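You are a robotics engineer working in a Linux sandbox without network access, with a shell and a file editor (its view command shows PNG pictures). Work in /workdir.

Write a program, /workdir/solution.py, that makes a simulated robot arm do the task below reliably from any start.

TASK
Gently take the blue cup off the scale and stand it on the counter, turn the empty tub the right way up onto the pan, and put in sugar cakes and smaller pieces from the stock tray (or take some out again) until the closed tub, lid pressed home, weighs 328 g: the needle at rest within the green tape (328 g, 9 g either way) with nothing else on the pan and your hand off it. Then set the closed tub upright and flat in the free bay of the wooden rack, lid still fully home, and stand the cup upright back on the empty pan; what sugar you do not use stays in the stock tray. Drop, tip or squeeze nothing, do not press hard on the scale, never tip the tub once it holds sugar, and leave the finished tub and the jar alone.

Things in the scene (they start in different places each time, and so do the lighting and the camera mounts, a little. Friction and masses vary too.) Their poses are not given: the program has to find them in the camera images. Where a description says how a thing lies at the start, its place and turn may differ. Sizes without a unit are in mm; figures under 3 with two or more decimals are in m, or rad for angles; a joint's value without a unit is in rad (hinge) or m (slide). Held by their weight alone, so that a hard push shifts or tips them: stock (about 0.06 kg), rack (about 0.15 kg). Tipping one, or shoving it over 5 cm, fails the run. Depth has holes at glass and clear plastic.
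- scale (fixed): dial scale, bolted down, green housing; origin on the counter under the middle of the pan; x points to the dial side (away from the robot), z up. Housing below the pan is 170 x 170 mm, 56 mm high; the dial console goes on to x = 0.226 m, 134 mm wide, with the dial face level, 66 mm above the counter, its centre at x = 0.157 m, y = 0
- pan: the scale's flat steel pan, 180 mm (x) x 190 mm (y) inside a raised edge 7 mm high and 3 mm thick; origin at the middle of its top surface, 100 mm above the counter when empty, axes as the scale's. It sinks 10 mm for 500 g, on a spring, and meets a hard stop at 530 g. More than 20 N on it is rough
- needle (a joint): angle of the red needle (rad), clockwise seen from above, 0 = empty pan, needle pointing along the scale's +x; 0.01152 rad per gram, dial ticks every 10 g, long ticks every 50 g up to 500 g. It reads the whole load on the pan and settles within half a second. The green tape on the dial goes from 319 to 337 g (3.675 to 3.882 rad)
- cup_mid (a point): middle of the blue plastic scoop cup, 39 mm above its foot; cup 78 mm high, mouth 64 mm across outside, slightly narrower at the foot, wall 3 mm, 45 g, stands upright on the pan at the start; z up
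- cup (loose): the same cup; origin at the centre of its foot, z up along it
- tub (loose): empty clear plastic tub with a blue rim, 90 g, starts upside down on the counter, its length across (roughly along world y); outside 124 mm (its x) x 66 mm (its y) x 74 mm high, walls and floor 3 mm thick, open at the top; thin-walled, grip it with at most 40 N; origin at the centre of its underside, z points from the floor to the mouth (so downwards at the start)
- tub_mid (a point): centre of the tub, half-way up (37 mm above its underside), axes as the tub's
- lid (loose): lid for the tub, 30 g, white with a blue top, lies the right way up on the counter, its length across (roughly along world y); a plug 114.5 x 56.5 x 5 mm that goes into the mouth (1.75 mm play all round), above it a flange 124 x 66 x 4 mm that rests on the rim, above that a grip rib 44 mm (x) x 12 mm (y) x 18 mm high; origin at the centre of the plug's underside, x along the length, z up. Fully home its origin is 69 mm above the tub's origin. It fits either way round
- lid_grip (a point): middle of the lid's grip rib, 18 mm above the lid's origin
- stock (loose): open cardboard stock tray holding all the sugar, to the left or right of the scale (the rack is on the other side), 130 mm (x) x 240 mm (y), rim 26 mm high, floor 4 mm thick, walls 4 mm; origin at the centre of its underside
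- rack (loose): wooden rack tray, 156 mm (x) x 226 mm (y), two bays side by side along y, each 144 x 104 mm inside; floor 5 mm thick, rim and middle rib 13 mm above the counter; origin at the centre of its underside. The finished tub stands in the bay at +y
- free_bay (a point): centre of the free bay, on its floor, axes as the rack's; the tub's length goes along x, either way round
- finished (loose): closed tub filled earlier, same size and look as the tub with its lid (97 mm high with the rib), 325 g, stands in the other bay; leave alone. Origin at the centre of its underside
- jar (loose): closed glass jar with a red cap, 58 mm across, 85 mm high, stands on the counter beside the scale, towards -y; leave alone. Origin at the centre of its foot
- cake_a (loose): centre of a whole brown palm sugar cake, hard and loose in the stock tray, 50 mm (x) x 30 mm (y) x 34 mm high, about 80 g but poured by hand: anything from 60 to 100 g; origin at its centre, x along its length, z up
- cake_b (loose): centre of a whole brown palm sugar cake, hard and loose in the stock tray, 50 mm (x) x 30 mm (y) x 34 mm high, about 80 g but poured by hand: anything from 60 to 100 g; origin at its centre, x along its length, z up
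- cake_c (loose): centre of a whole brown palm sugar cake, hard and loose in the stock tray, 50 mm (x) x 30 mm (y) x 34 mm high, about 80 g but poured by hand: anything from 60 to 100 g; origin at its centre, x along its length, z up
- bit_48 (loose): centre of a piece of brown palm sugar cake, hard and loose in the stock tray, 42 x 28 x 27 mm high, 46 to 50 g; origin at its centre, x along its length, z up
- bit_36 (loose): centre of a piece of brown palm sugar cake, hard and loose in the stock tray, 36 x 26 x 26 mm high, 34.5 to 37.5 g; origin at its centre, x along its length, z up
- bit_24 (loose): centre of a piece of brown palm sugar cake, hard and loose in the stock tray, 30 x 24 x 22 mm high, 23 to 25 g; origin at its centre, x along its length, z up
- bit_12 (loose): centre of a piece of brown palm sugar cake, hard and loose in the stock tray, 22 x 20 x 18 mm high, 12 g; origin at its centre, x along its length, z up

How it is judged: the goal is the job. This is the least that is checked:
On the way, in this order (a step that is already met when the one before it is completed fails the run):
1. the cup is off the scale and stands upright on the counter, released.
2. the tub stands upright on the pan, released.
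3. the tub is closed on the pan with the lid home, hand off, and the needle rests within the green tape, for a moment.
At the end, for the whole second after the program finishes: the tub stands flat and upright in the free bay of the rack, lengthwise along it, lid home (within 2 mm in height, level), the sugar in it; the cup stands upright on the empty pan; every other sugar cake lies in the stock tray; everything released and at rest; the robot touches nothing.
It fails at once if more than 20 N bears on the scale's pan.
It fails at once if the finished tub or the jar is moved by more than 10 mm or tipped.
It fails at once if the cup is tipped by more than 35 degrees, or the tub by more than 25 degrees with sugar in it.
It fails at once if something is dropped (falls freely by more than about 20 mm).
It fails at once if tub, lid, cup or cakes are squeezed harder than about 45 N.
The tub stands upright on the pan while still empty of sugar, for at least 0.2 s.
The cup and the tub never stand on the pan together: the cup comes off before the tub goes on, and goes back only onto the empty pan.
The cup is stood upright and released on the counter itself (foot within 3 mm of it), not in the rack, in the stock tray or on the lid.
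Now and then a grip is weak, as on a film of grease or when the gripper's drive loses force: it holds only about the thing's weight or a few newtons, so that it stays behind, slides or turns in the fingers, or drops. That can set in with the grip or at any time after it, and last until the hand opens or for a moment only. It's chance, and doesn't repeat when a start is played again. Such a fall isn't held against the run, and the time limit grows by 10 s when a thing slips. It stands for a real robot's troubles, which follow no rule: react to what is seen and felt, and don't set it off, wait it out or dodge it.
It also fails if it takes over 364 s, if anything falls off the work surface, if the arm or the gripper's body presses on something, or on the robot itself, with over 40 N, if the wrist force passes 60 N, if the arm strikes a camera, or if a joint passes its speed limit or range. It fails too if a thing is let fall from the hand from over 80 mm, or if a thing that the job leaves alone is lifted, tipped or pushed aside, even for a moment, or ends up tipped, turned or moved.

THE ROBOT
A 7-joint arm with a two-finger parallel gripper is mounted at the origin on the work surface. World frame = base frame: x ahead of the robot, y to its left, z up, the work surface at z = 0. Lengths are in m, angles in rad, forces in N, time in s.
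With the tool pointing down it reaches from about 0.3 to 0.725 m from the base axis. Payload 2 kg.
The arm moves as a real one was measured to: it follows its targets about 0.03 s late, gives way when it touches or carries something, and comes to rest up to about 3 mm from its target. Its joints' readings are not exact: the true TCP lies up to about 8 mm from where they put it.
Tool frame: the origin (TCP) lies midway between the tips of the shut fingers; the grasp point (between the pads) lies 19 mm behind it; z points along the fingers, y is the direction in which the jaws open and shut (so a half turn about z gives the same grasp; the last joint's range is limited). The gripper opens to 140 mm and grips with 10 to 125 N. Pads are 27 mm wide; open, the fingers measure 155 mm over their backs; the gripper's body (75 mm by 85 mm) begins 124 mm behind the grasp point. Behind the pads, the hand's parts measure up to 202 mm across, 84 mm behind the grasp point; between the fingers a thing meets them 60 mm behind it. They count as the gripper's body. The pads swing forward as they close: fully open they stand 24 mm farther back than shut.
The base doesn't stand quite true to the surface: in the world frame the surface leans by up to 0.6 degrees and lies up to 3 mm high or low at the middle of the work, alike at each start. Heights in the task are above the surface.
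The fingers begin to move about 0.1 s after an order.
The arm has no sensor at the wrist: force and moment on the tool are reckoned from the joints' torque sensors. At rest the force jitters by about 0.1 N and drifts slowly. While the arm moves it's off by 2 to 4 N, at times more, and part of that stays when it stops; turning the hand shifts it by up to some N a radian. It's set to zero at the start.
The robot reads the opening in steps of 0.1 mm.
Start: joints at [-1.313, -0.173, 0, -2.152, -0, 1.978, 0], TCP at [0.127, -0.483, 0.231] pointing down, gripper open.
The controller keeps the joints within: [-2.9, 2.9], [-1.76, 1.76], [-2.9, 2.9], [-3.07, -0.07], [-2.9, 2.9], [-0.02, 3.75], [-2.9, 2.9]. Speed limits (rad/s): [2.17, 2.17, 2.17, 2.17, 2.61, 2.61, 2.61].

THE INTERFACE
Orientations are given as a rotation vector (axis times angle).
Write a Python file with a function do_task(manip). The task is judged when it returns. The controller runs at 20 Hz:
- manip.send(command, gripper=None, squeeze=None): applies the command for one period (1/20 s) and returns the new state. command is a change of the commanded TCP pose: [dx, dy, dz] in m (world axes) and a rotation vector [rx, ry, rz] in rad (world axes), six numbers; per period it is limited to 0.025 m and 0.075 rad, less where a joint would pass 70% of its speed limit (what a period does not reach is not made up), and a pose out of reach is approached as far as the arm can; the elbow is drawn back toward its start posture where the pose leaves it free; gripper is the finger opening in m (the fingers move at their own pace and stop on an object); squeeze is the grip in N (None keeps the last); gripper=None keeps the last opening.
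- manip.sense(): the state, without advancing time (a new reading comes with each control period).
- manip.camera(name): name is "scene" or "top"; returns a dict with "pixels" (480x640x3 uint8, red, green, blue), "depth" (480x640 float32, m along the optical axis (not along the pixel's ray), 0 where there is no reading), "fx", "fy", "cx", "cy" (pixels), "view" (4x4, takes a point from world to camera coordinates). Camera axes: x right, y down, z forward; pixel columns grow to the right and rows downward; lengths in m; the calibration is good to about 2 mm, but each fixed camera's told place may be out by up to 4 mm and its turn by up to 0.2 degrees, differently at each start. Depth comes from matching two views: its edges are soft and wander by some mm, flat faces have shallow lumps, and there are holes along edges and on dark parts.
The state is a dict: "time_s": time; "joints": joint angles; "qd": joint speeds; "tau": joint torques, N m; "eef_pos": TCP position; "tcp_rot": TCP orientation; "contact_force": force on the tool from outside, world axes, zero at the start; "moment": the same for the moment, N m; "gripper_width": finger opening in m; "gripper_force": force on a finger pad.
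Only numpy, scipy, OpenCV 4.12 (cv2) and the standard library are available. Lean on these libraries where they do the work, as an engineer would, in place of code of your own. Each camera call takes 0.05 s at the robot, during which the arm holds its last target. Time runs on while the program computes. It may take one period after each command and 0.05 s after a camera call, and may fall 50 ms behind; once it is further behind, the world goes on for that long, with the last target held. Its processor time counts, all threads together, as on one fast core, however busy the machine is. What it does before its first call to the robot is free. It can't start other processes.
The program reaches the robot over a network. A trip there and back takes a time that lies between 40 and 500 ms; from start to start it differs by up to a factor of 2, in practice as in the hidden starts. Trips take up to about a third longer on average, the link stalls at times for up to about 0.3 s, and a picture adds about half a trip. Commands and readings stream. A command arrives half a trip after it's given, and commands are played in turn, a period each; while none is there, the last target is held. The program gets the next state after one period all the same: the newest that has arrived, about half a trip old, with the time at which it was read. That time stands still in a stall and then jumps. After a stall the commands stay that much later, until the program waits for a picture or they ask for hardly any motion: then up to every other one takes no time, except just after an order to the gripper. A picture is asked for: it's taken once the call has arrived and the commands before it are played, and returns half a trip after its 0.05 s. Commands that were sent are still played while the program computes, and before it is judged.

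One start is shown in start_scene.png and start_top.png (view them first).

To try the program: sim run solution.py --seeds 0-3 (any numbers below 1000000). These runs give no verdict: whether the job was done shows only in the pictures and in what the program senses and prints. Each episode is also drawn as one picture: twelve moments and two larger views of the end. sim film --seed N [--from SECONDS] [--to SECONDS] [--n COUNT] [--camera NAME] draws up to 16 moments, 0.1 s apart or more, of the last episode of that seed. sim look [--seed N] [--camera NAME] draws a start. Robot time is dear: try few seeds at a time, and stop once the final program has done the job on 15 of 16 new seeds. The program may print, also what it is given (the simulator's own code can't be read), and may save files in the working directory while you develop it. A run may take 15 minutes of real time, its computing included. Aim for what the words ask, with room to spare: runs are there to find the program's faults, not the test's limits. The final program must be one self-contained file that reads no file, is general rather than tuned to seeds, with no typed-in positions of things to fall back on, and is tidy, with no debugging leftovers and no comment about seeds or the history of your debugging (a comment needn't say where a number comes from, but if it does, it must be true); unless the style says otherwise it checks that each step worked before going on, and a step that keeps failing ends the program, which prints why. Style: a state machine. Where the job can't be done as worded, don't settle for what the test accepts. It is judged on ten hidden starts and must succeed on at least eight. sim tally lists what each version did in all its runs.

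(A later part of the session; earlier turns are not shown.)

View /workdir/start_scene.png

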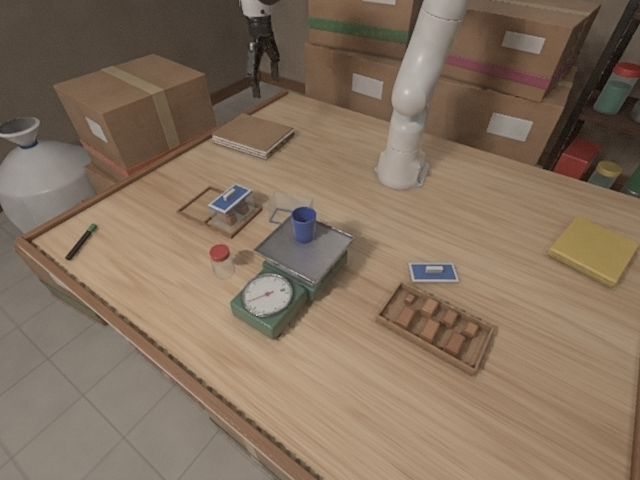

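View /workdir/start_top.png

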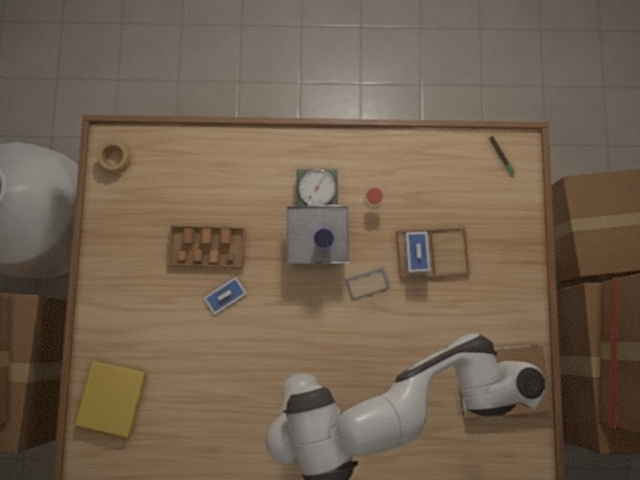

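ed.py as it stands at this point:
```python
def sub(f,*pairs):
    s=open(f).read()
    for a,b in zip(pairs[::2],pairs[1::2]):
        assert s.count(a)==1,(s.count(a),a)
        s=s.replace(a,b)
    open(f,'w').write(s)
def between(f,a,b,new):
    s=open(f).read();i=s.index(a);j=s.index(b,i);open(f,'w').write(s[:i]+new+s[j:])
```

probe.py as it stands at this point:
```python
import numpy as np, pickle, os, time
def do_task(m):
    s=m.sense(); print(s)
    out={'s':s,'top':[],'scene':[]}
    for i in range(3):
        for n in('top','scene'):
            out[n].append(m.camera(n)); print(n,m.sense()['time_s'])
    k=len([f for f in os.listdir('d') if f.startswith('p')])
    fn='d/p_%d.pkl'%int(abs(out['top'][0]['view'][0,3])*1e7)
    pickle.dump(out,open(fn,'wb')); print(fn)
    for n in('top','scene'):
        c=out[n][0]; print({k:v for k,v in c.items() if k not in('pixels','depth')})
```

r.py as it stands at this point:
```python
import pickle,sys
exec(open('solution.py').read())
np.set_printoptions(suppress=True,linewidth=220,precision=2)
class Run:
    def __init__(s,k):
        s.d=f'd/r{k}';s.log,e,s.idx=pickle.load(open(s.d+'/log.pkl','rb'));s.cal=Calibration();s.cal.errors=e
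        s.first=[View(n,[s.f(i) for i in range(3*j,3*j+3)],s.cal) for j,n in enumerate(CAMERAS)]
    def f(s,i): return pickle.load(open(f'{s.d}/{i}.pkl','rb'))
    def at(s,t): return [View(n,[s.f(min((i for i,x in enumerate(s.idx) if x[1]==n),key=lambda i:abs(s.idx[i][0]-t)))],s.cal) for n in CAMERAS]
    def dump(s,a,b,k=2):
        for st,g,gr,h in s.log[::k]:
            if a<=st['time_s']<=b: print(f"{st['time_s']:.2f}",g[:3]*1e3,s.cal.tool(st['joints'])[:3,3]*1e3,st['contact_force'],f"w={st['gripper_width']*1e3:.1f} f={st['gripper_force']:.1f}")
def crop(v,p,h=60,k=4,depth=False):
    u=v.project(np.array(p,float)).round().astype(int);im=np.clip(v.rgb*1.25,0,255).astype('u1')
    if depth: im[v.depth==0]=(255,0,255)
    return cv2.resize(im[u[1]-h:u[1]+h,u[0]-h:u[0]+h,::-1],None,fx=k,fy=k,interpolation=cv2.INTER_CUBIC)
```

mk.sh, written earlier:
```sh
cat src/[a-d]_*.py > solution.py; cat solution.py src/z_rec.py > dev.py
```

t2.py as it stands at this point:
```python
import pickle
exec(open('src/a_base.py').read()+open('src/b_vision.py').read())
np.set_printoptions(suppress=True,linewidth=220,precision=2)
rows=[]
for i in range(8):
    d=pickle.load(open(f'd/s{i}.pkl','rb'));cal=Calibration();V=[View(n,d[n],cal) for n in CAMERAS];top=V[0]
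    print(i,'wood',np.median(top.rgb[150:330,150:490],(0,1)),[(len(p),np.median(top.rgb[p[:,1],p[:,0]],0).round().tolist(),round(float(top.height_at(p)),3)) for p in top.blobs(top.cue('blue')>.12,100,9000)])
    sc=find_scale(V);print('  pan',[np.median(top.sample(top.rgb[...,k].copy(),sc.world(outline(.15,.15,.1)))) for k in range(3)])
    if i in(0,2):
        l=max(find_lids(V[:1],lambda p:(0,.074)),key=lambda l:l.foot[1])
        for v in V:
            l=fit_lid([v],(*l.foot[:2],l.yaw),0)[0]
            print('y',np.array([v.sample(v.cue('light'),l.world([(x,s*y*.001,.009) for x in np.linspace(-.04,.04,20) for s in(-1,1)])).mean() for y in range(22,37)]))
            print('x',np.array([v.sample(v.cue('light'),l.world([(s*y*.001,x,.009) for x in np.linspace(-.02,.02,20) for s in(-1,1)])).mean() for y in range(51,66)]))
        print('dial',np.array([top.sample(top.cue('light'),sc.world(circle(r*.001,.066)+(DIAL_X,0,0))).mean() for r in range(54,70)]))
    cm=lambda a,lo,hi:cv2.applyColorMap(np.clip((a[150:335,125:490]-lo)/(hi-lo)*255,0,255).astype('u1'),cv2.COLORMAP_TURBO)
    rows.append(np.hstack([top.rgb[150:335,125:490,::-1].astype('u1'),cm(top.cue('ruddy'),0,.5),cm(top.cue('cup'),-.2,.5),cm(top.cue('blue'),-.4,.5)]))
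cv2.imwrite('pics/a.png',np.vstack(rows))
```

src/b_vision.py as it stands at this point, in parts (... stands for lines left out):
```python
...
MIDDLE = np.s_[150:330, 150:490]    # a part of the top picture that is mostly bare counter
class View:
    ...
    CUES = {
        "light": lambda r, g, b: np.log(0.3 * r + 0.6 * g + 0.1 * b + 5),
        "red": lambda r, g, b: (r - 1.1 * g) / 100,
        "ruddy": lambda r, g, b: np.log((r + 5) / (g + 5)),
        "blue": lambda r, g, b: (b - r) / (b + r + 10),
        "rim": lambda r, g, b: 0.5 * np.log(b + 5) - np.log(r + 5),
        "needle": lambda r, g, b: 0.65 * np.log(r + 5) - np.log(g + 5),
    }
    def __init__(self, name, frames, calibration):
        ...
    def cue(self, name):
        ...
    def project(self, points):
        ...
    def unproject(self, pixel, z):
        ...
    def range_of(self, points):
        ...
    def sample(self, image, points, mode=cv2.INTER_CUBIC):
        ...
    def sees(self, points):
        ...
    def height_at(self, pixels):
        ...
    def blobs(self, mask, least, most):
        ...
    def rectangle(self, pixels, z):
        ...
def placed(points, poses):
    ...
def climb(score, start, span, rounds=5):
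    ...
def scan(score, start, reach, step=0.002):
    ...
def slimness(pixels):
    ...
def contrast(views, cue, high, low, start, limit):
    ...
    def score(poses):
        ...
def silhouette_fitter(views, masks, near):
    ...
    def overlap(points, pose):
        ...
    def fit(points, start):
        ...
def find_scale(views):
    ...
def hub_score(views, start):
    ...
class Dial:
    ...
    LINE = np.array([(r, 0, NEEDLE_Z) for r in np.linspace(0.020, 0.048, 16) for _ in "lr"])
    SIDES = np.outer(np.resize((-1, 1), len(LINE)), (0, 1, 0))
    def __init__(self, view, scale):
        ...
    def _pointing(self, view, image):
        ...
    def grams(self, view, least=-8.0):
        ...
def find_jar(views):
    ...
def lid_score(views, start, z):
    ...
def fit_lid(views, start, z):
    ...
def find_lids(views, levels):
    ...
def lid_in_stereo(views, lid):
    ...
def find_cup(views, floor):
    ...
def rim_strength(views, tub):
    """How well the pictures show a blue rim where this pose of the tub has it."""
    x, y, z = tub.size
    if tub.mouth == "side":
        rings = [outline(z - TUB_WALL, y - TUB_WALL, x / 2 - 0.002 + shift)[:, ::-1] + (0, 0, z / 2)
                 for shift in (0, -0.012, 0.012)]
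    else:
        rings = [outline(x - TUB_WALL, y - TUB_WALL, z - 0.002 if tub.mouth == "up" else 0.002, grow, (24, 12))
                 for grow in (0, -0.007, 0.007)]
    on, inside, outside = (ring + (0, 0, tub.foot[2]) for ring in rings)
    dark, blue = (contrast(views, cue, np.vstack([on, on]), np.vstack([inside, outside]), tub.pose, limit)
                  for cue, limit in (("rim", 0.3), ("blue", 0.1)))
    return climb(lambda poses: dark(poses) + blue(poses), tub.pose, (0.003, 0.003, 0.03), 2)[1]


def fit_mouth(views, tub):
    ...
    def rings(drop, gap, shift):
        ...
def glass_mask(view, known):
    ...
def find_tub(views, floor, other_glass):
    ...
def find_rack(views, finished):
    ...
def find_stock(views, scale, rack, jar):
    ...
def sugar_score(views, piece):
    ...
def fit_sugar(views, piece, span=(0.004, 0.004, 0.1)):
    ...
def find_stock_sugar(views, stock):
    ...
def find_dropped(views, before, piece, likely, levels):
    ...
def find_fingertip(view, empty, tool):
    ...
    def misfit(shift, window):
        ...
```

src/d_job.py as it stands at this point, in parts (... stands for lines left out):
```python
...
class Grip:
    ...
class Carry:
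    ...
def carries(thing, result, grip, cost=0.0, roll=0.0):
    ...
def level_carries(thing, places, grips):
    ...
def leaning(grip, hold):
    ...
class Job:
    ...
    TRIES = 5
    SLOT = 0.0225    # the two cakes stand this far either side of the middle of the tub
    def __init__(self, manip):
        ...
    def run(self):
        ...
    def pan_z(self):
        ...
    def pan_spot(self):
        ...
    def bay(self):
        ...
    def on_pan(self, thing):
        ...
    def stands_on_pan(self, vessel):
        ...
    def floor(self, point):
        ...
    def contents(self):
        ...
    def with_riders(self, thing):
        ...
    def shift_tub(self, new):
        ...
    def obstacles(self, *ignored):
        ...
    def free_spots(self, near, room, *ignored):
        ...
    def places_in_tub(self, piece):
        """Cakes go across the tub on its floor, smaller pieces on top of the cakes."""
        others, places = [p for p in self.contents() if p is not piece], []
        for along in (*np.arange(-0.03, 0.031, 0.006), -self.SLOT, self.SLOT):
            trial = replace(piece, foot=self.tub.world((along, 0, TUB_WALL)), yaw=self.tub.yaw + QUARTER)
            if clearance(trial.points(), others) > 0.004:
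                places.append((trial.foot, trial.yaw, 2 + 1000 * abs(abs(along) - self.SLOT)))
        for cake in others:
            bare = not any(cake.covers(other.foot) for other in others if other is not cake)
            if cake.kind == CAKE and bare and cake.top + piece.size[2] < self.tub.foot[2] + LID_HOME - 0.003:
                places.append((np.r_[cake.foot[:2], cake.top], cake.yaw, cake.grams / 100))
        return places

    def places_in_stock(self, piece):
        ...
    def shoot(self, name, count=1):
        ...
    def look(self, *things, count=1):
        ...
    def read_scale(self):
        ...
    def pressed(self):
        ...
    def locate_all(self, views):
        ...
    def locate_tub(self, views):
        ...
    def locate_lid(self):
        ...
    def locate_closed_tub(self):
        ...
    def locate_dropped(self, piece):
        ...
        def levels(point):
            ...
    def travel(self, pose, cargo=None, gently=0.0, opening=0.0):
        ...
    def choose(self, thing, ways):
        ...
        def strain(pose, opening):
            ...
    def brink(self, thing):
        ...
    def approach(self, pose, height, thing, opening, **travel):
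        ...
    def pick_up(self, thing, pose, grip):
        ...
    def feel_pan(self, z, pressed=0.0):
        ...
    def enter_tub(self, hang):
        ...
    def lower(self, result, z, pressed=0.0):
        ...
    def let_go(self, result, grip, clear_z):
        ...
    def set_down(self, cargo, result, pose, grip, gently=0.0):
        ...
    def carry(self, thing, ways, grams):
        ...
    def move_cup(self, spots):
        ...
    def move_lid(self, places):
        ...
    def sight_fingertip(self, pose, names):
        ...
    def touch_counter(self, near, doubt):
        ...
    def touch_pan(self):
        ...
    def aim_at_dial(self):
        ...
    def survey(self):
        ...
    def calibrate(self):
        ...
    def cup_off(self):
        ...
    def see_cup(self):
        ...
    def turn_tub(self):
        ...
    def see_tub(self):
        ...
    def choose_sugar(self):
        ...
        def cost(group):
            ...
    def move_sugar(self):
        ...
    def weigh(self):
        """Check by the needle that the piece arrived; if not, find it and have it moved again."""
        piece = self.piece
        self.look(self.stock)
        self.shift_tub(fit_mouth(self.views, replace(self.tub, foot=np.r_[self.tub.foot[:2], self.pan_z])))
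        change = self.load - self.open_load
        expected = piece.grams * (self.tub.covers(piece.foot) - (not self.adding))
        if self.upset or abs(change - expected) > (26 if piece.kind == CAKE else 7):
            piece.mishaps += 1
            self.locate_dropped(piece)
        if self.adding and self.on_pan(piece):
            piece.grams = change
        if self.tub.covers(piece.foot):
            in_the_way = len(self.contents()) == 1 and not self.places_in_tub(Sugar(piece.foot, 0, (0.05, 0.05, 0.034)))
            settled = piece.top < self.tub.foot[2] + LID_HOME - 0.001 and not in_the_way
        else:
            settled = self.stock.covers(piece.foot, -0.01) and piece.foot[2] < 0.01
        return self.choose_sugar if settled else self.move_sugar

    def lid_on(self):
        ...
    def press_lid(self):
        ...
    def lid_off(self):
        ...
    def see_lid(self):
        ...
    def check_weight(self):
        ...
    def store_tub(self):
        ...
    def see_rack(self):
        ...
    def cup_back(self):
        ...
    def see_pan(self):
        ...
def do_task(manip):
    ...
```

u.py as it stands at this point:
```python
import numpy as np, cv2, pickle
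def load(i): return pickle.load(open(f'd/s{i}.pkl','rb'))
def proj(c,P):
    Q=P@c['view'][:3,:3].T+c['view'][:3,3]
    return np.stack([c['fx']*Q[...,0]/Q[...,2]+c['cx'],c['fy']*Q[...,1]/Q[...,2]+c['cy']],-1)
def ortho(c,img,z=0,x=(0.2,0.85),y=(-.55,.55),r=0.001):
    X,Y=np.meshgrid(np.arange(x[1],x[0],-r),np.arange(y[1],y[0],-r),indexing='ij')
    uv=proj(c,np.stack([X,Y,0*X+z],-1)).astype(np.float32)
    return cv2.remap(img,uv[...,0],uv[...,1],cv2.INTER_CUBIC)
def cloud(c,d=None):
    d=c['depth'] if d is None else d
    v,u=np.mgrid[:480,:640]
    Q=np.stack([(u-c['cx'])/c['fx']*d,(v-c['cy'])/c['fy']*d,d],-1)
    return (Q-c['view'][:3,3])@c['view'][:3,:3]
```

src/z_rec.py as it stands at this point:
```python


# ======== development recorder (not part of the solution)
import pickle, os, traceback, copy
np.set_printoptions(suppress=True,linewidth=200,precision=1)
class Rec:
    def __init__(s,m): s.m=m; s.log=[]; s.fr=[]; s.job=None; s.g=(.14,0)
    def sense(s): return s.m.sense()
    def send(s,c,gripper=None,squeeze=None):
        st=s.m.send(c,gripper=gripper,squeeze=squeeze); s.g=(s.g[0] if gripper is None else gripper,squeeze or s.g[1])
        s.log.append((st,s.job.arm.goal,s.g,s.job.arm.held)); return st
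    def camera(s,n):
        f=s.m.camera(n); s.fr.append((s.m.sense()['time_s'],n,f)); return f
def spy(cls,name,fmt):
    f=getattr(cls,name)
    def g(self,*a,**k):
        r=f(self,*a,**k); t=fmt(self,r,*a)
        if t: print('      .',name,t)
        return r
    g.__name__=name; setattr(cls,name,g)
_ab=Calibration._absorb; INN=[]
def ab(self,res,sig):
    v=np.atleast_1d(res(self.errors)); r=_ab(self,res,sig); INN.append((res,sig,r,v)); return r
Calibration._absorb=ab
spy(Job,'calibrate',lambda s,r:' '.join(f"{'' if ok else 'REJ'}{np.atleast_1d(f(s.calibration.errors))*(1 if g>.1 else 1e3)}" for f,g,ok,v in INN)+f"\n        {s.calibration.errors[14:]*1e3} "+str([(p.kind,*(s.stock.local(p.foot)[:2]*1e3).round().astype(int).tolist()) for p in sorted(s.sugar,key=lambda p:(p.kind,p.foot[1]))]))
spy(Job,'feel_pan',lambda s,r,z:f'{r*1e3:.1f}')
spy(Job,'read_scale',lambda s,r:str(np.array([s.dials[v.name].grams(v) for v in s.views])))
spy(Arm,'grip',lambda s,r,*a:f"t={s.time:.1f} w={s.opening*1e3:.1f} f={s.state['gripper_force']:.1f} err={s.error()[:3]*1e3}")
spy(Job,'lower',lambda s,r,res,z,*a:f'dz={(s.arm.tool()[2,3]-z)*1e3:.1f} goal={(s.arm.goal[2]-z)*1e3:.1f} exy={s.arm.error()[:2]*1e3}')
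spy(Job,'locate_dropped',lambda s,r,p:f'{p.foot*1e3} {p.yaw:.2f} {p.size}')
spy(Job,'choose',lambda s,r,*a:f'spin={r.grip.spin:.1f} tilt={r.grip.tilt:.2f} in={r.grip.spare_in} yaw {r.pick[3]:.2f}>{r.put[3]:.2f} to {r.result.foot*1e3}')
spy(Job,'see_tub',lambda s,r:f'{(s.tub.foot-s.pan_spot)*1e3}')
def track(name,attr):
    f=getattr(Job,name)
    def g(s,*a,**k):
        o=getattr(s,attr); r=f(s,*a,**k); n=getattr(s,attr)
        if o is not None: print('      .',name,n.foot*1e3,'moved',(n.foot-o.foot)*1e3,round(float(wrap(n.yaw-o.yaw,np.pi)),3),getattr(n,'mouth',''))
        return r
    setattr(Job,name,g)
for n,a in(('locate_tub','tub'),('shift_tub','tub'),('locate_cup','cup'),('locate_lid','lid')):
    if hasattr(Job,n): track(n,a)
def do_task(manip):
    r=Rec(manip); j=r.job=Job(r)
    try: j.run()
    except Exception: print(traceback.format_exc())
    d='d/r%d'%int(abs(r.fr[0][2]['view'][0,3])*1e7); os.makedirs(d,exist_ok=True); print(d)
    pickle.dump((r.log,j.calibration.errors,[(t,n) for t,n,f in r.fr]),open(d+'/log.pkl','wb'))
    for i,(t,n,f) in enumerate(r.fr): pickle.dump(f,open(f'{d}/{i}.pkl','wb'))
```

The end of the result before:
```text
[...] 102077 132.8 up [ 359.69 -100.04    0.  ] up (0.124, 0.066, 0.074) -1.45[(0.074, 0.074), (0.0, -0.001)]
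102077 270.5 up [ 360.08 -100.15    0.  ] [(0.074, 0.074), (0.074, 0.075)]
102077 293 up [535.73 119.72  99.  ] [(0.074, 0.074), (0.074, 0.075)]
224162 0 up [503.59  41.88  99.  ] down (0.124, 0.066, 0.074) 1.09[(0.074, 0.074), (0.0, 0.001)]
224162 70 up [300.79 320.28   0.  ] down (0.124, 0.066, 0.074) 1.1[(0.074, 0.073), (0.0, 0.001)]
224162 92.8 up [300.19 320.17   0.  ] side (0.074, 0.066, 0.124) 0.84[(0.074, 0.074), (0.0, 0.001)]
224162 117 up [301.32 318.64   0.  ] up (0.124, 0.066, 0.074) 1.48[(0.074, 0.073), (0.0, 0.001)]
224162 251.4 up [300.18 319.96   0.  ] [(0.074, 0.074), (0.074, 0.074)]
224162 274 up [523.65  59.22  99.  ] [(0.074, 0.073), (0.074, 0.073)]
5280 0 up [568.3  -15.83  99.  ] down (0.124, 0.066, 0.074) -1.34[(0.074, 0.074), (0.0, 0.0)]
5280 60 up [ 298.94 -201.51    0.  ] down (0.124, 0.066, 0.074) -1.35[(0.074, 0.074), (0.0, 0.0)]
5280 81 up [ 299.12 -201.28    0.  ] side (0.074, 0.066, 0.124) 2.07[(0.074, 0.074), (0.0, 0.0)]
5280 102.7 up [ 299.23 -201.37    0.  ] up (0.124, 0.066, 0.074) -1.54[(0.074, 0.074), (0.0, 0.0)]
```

```bash
cd /workdir; python3 - <<'E'
from ed import *
sub('src/b_vision.py','''    return climb(lambda poses: dark(poses) + blue(poses), tub.pose, (0.003, 0.003, 0.03), 2)[1]
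''','''    share = 0.5 if tub.mouth == "side" else 1.0    # an upright rim is one line from above, not four
    return share * climb(lambda poses: dark(poses) + blue(poses), tub.pose, (0.003, 0.003, 0.03), 2)[1]
''')
sub('src/d_job.py','np.arange(-0.03, 0.031, 0.006)','np.linspace(-0.025, 0.025, 9)',
'''            in_the_way = len(self.contents()) == 1 and not self.places_in_tub(Sugar(piece.foot, 0, (0.05, 0.05, 0.034)))
''','''            cake_in_fingers = Sugar(piece.foot, 0, np.add(SUGAR_SIZE[CAKE], (0, 0.018, 0)))
            in_the_way = len(self.contents()) == 1 and not self.places_in_tub(cake_in_fingers)
''')
E
sh mk.sh; sim run dev.py --seeds 3,5,6,7 > o1.txt; cat o1.txt | grep -v read_scale
```

```text
seed 3: ran (49.15 s, 1.07 s of it while the program computed)
  peaks (forces smoothed over 0.04 s; joint_speed as a share of its limit): {'wrist_N': 7.38, 'joint_speed': 0.53}
  printed:
      0.0 s  survey
      1.7 s  calibrate
          . feel_pan 0.5
          . locate_tub [396.7 157.4   0. ] moved [-0.1  3.5  0. ] 0.002 down
          . locate_tub [396.5 157.6   0. ] moved [-0.2  0.2  0. ] -0.001 down
          . calibrate [ 0.1 -0.1] [-0.   0.1] [0.1] [-0.  -0.2] [-0.   0.2] [-0.1  0. ] [0.1 0.1] [0.1] [0.  0.1] [0.1] [-0.2  0. ] [-0.1 -0.2] [-0.2] [-0.3  0.2]
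            [-1.   4.9 -0.1 -4.9 -3.7 -2.2  0.  -3.3 -0.1 -7.2] [(12, -30, -71), (24, -29, 82), (36, -29, 31), (48, -27, -22), (80, 35, -56), (80, 34, 4), (80, 35, 62)]
     43.4 s  cup_off
     43.4 s  cup_off failed: the hand cannot get at it
     43.4 s  see_cup
     45.9 s  cup_off
     45.9 s  cup_off failed: the hand cannot get at it
     45.9 s  see_cup
     46.5 s  cup_off
     46.5 s  cup_off failed: the hand cannot get at it
     46.5 s  see_cup
     47.1 s  cup_off
     47.1 s  cup_off failed: the hand cannot get at it
     47.1 s  see_cup
     47.7 s  cup_off
    Giving up: cup_off failed 5 times, last because the hand cannot get at it.
    d/r5280
seed 5: ran (109.76 s, 0.92 s of it while the program computed)
  peaks (forces smoothed over 0.04 s; joint_speed as a share of its limit): {'wrist_N': 11.17, 'joint_speed': 0.53}
  printed:
      0.0 s  survey
      2.2 s  calibrate
          . feel_pan 2.7
          . locate_tub [ 418.3 -184.     0. ] moved [ 2.9 -1.8  0. ] 0.006 down
          . locate_tub [ 419.7 -183.6    0. ] moved [1.5 0.5 0. ] -0.017 down
          . calibrate [ 0. -0.] [0.  0.1] [0.2] [-0.   0.1] [0.1 0.1] [ 0.  -0.1] [-0.2  0.1] [0.1] [ 0.1 -0. ] [0.] [-0.1  0.1] [-0. -0.] [-0.2] [ 0.2 -0.2] [-0.8  0.1]
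            [-1.6  5.2 -0.4 -4.1 -3.1 -0.7  0.  -2.8  0.1 -8.8] [(12, -31, -70), (24, -32, 84), (36, -33, 31), (48, -30, -21), (80, 31, -50), (80, 33, 7), (80, 30, 70)]
     46.8 s  cup_off
          . choose spin=0.0 tilt=0.00 in=0.028 yaw 0.00>0.00 to [380.  80.   0.]
          . grip t=54.5 w=62.0 f=20.2 err=[ 0.1 -0.2  0.4]
          . lower dz=-0.2 goal=-0.6 exy=[-0.6 -0.2]
     63.8 s  see_cup
     66.0 s  turn_tub
          . choose spin=0.0 tilt=-0.79 in=0.022 yaw -1.62>-1.95 to [ 400. -160.    0.]
          . grip t=74.3 w=65.6 f=25.7 err=[-0.9  0.7 -0.6]
          . lower dz=-0.8 goal=-1.2 exy=[-0.3 -0.1]
     85.2 s  see_tub
          . locate_tub [ 402.5 -158.4    0. ] moved [2.5 1.6 0. ] 0.005 side
          . see_tub [-182.4 -161.2 -100. ]
     87.6 s  turn_tub
          . choose spin=0.0 tilt=-0.79 in=0.022 yaw 1.20>1.51 to [585.    2.7 100. ]
          . grip t=99.4 w=65.6 f=25.3 err=[-0.3  0.4 -0.5]
    Traceback (most recent call last):
      File "/workdir/dev.py", line 1672, in do_task
        try: j.run()
             ~~~~~^^
      File "/workdir/dev.py", line 1024, in run
        state, self.upset = state(), False
                            ~~~~~^^
      File "/workdir/dev.py", line 1485, in turn_tub
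        self.tub = self.carry(tub, sum(ways, []), self.load)
                   ~~~~~~~~~~^^^^^^^^^^^^^^^^^^^^^^^^^^^^^^^
      File "/workdir/dev.py", line 1350, in carry
        self.set_down(cargo, way.result, way.put, way.grip, rise if thing is not self.tub else 0.02)
        ~~~~~~~~~~~~~^^^^^^^^^^^^^^^^^^^^^^^^^^^^^^^^^^^^^^^^^^^^^^^^^^^^^^^^^^^^^^^^^^^^^^^^^^^^^^^
      File "/workdir/dev.py", line 1338, in set_down
        self.lower(result, pose[2])
        ~~~~~~~~~~^^^^^^^^^^^^^^^^^
      File "/workdir/dev.py", line 1645, in g
        r=f(self,*a,**k); t=fmt(self,r,*a)
      File "/workdir/dev.py", line 1316, in lower
        elif self.feel_pan(z, pressed) > 0.002 and result.size == LID_SIZE and not pressed:
             ~~~~~~~~~~~~~^^^^^^^^^^^^
      File "/workdir/dev.py", line 1645, in g
        r=f(self,*a,**k); t=fmt(self,r,*a)
                            ~~~^^^^^^^^^^^
    TypeError: <lambda>() takes 3 positional arguments but 4 were given
    
    d/r34558
seed 6: ran (13.64 s, 0.08 s of it while the program computed)
  peaks (forces smoothed over 0.04 s; joint_speed as a share of its limit): {'wrist_N': 0.05, 'joint_speed': 0.0}
  printed:
      0.0 s  survey
      2.5 s  survey failed: the jar is not in sight
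      2.5 s  survey
      4.9 s  survey failed: the jar is not in sight
      4.9 s  survey
      7.3 s  survey failed: the jar is not in sight
      7.3 s  survey
      9.8 s  survey failed: the jar is not in sight
      9.8 s  survey
    Giving up: survey failed 5 times, last because the jar is not in sight.
    d/r205621
seed 7: ran (101.55 s, 0.72 s of it while the program computed)
  peaks (forces smoothed over 0.04 s; joint_speed as a share of its limit): {'wrist_N': 10.78, 'joint_speed': 0.53}
  printed:
      0.0 s  survey
      1.7 s  calibrate
          . feel_pan 1.5
          . locate_tub [ 350.2 -254.7    0. ] moved [-2.7 -1.3  0. ] -0.006 down
          . locate_tub [ 349.7 -254.2    0. ] moved [-0.5  0.5  0. ] 0.005 down
          . calibrate [0. 0.] [0.1] [-0.1 -0. ] [0.1 0. ] [ 0.  -0.1] [-0.   0.1] [0.] [ 0.1 -0. ] [0.1] [-0. -0.] [-0.2] [ 0.2 -0. ] [-0.1 -0.3]
            [-0.5  4.4 -1.1 -5.  -2.9 -2.6  0.  -2.9 -0.6 -9.1] [(12, -29, -70), (24, -26, 86), (36, -30, 35), (48, -29, -17), (80, 33, -52), (80, 34, 8), (80, 35, 67)]
     43.3 s  cup_off
          . choose spin=0.0 tilt=0.00 in=0.028 yaw 0.00>0.00 to [340. 100.   0.]
          . grip t=50.5 w=61.5 f=20.1 err=[ 0.3 -0.1  0.2]
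          . lower dz=0.1 goal=-0.3 exy=[-0.6 -0.1]
     58.9 s  see_cup
     61.1 s  turn_tub
          . choose spin=0.0 tilt=-0.79 in=0.022 yaw -1.90>-2.28 to [ 300. -260.    0.]
          . grip t=69.2 w=65.6 f=25.6 err=[-0.6  0.8 -0.4]
          . lower dz=-0.6 goal=-1.0 exy=[-0.1 -0.2]
     79.3 s  see_tub
          . locate_tub [ 301.9 -261.1    0. ] moved [ 1.9 -1.1  0. ] -0.001 side
          . see_tub [-215. -311. -100.]
     81.4 s  turn_tub
          . choose spin=0.0 tilt=-0.79 in=0.022 yaw 0.86>1.51 to [516.9  49.9 100. ]
          . grip t=92.1 w=65.7 f=25.4 err=[ 0.1  1.  -0.8]
    Traceback (most recent call last):
      File "/workdir/dev.py", line 1672, in do_task
        try: j.run()
             ~~~~~^^
      File "/workdir/dev.py", line 1024, in run
        state, self.upset = state(), False
                            ~~~~~^^
      File "/workdir/dev.py", line 1485, in turn_tub
        self.tub = self.carry(tub, sum(ways, []), self.load)
                   ~~~~~~~~~~^^^^^^^^^^^^^^^^^^^^^^^^^^^^^^^
      File "/workdir/dev.py", line 1350, in carry
        self.set_down(cargo, way.result, way.put, way.grip, rise if thing is not self.tub else 0.02)
        ~~~~~~~~~~~~~^^^^^^^^^^^^^^^^^^^^^^^^^^^^^^^^^^^^^^^^^^^^^^^^^^^^^^^^^^^^^^^^^^^^^^^^^^^^^^^
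      File "/workdir/dev.py", line 1338, in set_down
        self.lower(result, pose[2])
        ~~~~~~~~~~^^^^^^^^^^^^^^^^^
      File "/workdir/dev.py", line 1645, in g
        r=f(self,*a,**k); t=fmt(self,r,*a)
      File "/workdir/dev.py", line 1316, in lower
        elif self.feel_pan(z, pressed) > 0.002 and result.size == LID_SIZE and not pressed:
             ~~~~~~~~~~~~~^^^^^^^^^^^^
      File "/workdir/dev.py", line 1645, in g
        r=f(self,*a,**k); t=fmt(self,r,*a)
                            ~~~^^^^^^^^^^^
    TypeError: <lambda>() takes 3 positional arguments but 4 were given
    
    d/r40366
seed 3 drawn, picture: /workdir/pics/film_22_3.png
seed 5 drawn, picture: /workdir/pics/film_22_5.png
seed 7 drawn, picture: /workdir/pics/film_22_7.png
4 run
```

```bash
cd /workdir; sed -i 's/lambda s,r,z:f/lambda s,r,*a:f/' src/z_rec.py; sim run probe.py --seeds 8-47 | grep -E "^seed|d/p_" | paste - - | awk '{gsub(":","",$2); print "mv",$NF,"d/s"$2".pkl"}' | sh
cat > t4.py <<'E'
from r import *
import time,traceback
class Fake:
    def __init__(s,d): s.d=d;s.i=0
    def sense(s): return s.d['s']
    def camera(s,n): s.i+=1;return s.d[n][s.i%3]
def fake_carry(s,thing,ways,g):
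    w=s.choose(thing,ways);print(f"[{w.grip.spin:.1f},{w.grip.tilt:.2f},{w.cost:.1f}]",end='');return w.result
Job.carry=fake_carry
for i in map(int,sys.argv[1:]) if sys.argv[1:] else range(48):
    j=Job(Fake(pickle.load(open(f'd/s{i}.pkl','rb'))));print(i,end=' ')
    try:
        try: j.survey()
        finally:
            top=j.views[0];print('jar',cv2.blur(top.cue('ruddy'),(11,11))[130:260,300:480].max().round(2),'blue',[round(float(np.median(top.cue('blue')[p[:,1],p[:,0]])),2) for p in top.blobs(top.cue('blue')>.06,150,9000)],end=' ')
        print(j.cup.mouth,j.tub.mouth,end=' ')
        j.scale=find_scale(j.views[:1]);print(np.array([Dial(v,j.scale).grams(v) for v in j.views[:1]]),'sat',[int((v.sample(v.rgb[...,0].copy(),j.scale.world(circle(.03,.066)+(.157,0,0)))).mean()) for v in j.views],end=' ')
        j.sugar=find_stock_sugar(j.views[:1],j.stock)
        print([p.kind for p in sorted(j.sugar,key=lambda p:(j.stock.local(p.foot)[0]>0,p.foot[1]))]==[12,48,36,24,80,80,80],(np.mean([j.stock.local(p.foot)[:2] for p in j.sugar],0)*1e3).round(),end=' ')
        j.cup_off()
        for _ in range(3):
            if not j.on_pan(j.tub): j.turn_tub()
        for p in sorted(j.sugar,key=lambda p:-p.kind)[1::][:3]+[min(j.sugar,key=lambda p:p.kind)]: j.piece=p;j.move_sugar()
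        j.lid_on();j.store_tub();j.cup_back();print()
    except StepFailed as e: print('FAIL',e)
E
sh mk.sh; python3 t4.py | sed 's/\[0.0,0.00,/[/g'
```

```text
0 jar 0.92 blue [0.28, 0.28, 0.34] up down [46.63] sat [147, 166] False [-3. -1.] [0.2][6.3][0.0,-0.79,0.0][0.0,-0.79,0.1][2.0][2.0][0.8]FAIL the hand cannot get at it
1 jar 0.86 blue [0.3, 0.25, 0.34] up down [47.19] sat [152, 161] True [-10.   5.] [0.1][0.0,-0.79,0.3][0.0,-0.79,0.2][2.0][2.1][0.9][0.8][0.2][0.4][0.0]
2 jar 0.87 blue [0.3, 0.29, 0.32] up down [46.07] sat [146, 174] False [6. 1.] [0.1][0.0,-0.79,0.1][0.0,-0.79,0.2][2.0][2.0][0.8][0.8][0.0][0.4][0.0]
3 jar 0.84 blue [0.29, 0.29, 0.34] up down [46.45] sat [155, 195] False [-3.  6.] [0.2][0.0,-0.79,0.1][0.0,-0.79,0.1][2.0][2.0][0.8][0.8][1.6,0.00,3.1][0.5][0.0]
4 jar 0.84 blue [0.27, 0.27, 0.34] up down [45.69] sat [125, 151] True [-13.   0.] FAIL the hand cannot get at it
5 jar 0.89 blue [0.3, 0.27, 0.31] up down [44.99] sat [150, 178] False [5. 1.] [0.1][0.0,-0.79,0.1][0.0,-0.79,0.1][2.0][2.0][0.8][0.8][0.1][0.4][0.0]
6 jar 0.71 blue [0.19, 0.22, 0.18] FAIL the jar is not in sight
7 jar 0.85 blue [0.29, 0.29, 0.38] up down [45.23] sat [153, 183] True [-3.  7.] [0.0][0.0,-0.79,0.1][0.0,-0.79,0.2][2.0][2.0][0.8][0.8][0.2][0.4][0.0]
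8 jar 0.81 blue [0.28, 0.29, 0.3] up down [46.41] sat [168, 212] True [-8. -6.] [0.2][0.0,-0.79,0.0][0.0,-0.79,0.2][2.0][2.0][0.8][0.9][0.1][0.4][0.0]
9 jar 0.83 blue [0.27, 0.28, 0.32] up down [45.67] sat [143, 192] False [-2. -1.] [0.2][0.0,-0.79,0.2][0.0,-0.79,0.2][2.0][2.1][0.9][0.9][0.1][0.5][0.0]
10 jar 0.84 blue [0.23, 0.21, 0.18] up down [45.04] sat [148, 171] True [-10.   5.] [0.2][0.0,-0.79,0.1][0.0,-0.79,0.2][2.0][2.0][0.8][0.8][0.0][0.4][0.0]
11 jar 0.78 blue [0.29, 0.28, 0.39] up down [45.21] sat [142, 174] True [-15.  -5.] [0.0][0.0,-0.79,0.6][0.0,-0.79,0.3][2.0][2.0][0.8]FAIL the hand cannot get at it
12 jar 0.85 blue [0.26, 0.27, 0.35] up down [47.82] sat [139, 184] False [ 4. 22.] [0.0][0.0,-0.79,0.3][0.0,-0.79,0.2][2.0][2.0][0.8][0.8][0.0][0.4][0.0]
13 jar 0.8 blue [0.23, 0.16, 0.17] up down [44.06] sat [144, 193] True [-5. 11.] FAIL the hand cannot get at it
14 jar 0.72 blue [0.22, 0.27, 0.4] FAIL the jar is not in sight
15 jar 0.55 blue [0.2, 0.19, 0.17] FAIL the jar is not in sight
16 jar 0.8 blue [0.31, 0.26, 0.37] up down [46.68] sat [149, 182] False [ 6. 21.] FAIL the hand cannot get at it
17 jar 0.81 blue [0.21, 0.22, 0.17] up down [46.52] sat [149, 173] True [-4.  9.] [0.1][0.0,-0.79,0.0][0.0,-0.79,0.1][2.0][2.0][0.8][0.8][0.2][0.4][0.0]
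18 jar 0.79 blue [0.29, 0.31, 0.33] up down [44.04] sat [136, 154] True [-17.   0.] [0.2][0.0,-0.79,0.2][0.0,-0.79,0.2][2.1][2.1][0.8]FAIL the hand cannot get at it
19 jar 0.78 blue [0.23, 0.22, 0.18] up down [46.78] sat [141, 177] True [-7. -5.] [0.0][0.0,-0.79,0.0][0.0,-0.79,0.2][2.0][2.0][0.8][0.8][0.0][0.4][0.0]
20 jar 0.83 blue [0.31, 0.17, 0.36] up down [46.79] sat [153, 196] False [-5.  3.] [0.1][0.0,-0.79,0.1][0.0,-0.79,0.2][2.0][2.0]FAIL the hand cannot get at it
21 jar 0.67 blue [0.26, 0.23, 0.09] FAIL the jar is not in sight
22 jar 0.89 blue [0.26, 0.29, 0.38] up down [43.99] sat [148, 176] True [-4. 11.] FAIL the hand cannot get at it
23 jar 0.54 blue [0.26, 0.26, 0.4] FAIL the jar is not in sight
24 jar 0.91 blue [0.27, 0.3, 0.11] up down [45.5] sat [144, 174] False [4. 1.] FAIL the hand cannot get at it
25 jar 0.64 blue [0.2, 0.2, 0.12] FAIL the jar is not in sight
26 jar 0.85 blue [0.27, 0.24, 0.21] up down [44.98] sat [155, 185] True [-8. -1.] [0.2][0.0,-0.79,0.2][0.0,-0.79,0.2][2.0][2.0][0.8][0.8][0.0][0.4][0.0]
27 jar 0.8 blue [0.26, 0.3, 0.37] up down [43.96] sat [152, 190] True [-5. -3.] [0.1][0.0,-0.79,0.0][0.0,-0.79,0.2][2.0][2.0][0.8][1.6,0.00,5.8][0.0][0.5][0.0]
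28 jar 0.78 blue [0.26, 0.3, 0.37] up down [46.54] sat [143, 171] False [-4. 20.] [0.2][6.2][0.0,-0.79,0.0][0.0,-0.79,0.2][2.1][2.0][0.8]FAIL the hand cannot get at it
29 jar 0.98 blue [0.3, 0.19, 0.33] up down [45.95] sat [145, 187] True [-4.  8.] [0.2][0.0,-0.79,0.2][0.0,-0.79,0.2][2.0][2.0][0.8][0.8][0.0][0.5][0.0]
30 jar 0.79 blue [0.26, 0.27, 0.22] up down [44.59] sat [144, 181] True [-6. -9.] [0.0][0.0,-0.79,0.1][0.0,-0.79,0.1][2.0][2.0][0.8][0.8][0.1][0.5][0.0]
31 jar 0.86 blue [0.29, 0.29, 0.39] up down [45.5] sat [146, 178] True [-12.  -1.] [0.1][0.0,-0.79,0.4][0.0,-0.79,0.2][2.1][2.0][0.8][0.9][0.0][0.5][0.0]
32 jar 0.92 blue [0.3, 0.24, 0.39] up down [46.7] sat [156, 197] False [5. 1.] [0.0][0.0,-0.79,0.1][0.0,-0.79,0.2][2.0][2.0][0.8][0.8][0.2][0.5][0.0]
33 jar 0.86 blue [0.29, 0.27, 0.33] up down [46.19] sat [147, 169] False [-3. -2.] [0.1][0.0,-0.79,0.2][0.0,-0.79,0.2][4.4][2.0][0.8][0.9][0.0][0.4][0.0]
34 jar 0.7 blue [0.17, 0.18, 0.15] FAIL the jar is not in sight
35 jar 0.57 blue [0.21, 0.2, 0.17] FAIL the jar is not in sight
36 jar 0.61 blue [0.24, 0.22, 0.17] FAIL the jar is not in sight
37 jar 0.95 blue [0.3, 0.26, 0.31] up down [45.81] sat [148, 184] False [6. 1.] [0.0][0.0,-0.79,0.1][0.0,-0.79,0.2][2.0][2.0][0.8][0.8][0.0][0.4][0.0]
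38 jar 0.63 blue [0.22, 0.22, 0.15] FAIL the jar is not in sight
39 jar 0.79 blue [0.18, 0.27, 0.35] up down [45.34] sat [152, 189] False [  9. -13.] [0.1][0.0,-0.79,0.0][0.0,-0.79,0.2][2.0]FAIL the hand cannot get at it
40 jar 0.81 blue [0.23, 0.22, 0.19] up down [46.1] sat [144, 181] False [-6.  6.] [0.2][0.0,-0.79,0.1][0.0,-0.79,0.1][2.0][2.0][0.8][0.8][0.0][0.5][0.0]
41 jar 0.55 blue [0.26, 0.2] FAIL the jar is not in sight
42 jar 0.67 blue [0.2, 0.2, 0.14] FAIL the jar is not in sight
43 jar 0.92 blue [0.28, 0.26, 0.31] up down [46.39] sat [158, 197] False [-5. -1.] FAIL the hand cannot get at it
44 jar 0.88 blue [0.3, 0.31, 0.33] up down [44.34] sat [147, 178] False [-4.  1.] [0.0][0.0,-0.79,0.1][0.0,-0.79,0.1][2.1][2.1][0.8][0.8][0.0][0.4][0.0]
45 jar 0.84 blue [0.3, 0.27, 0.36] up down [45.76] sat [140, 168] True [-8.  2.] FAIL the hand cannot get at it
46 jar 0.87 blue [0.27, 0.28, 0.34] up down [46.58] sat [145, 176] True [-20.   2.] [0.0][0.0,-0.79,0.2][0.0,-0.79,0.2][2.1][2.0]FAIL the hand cannot get at it
47 jar 0.8 blue [0.26, 0.29, 0.36] up down [45.54] sat [159, 173] False [-5.  5.] [0.0][0.0,-0.79,0.1][0.0,-0.62,0.9][2.1][2.0][0.8][0.9][0.1][0.4][0.0]
```

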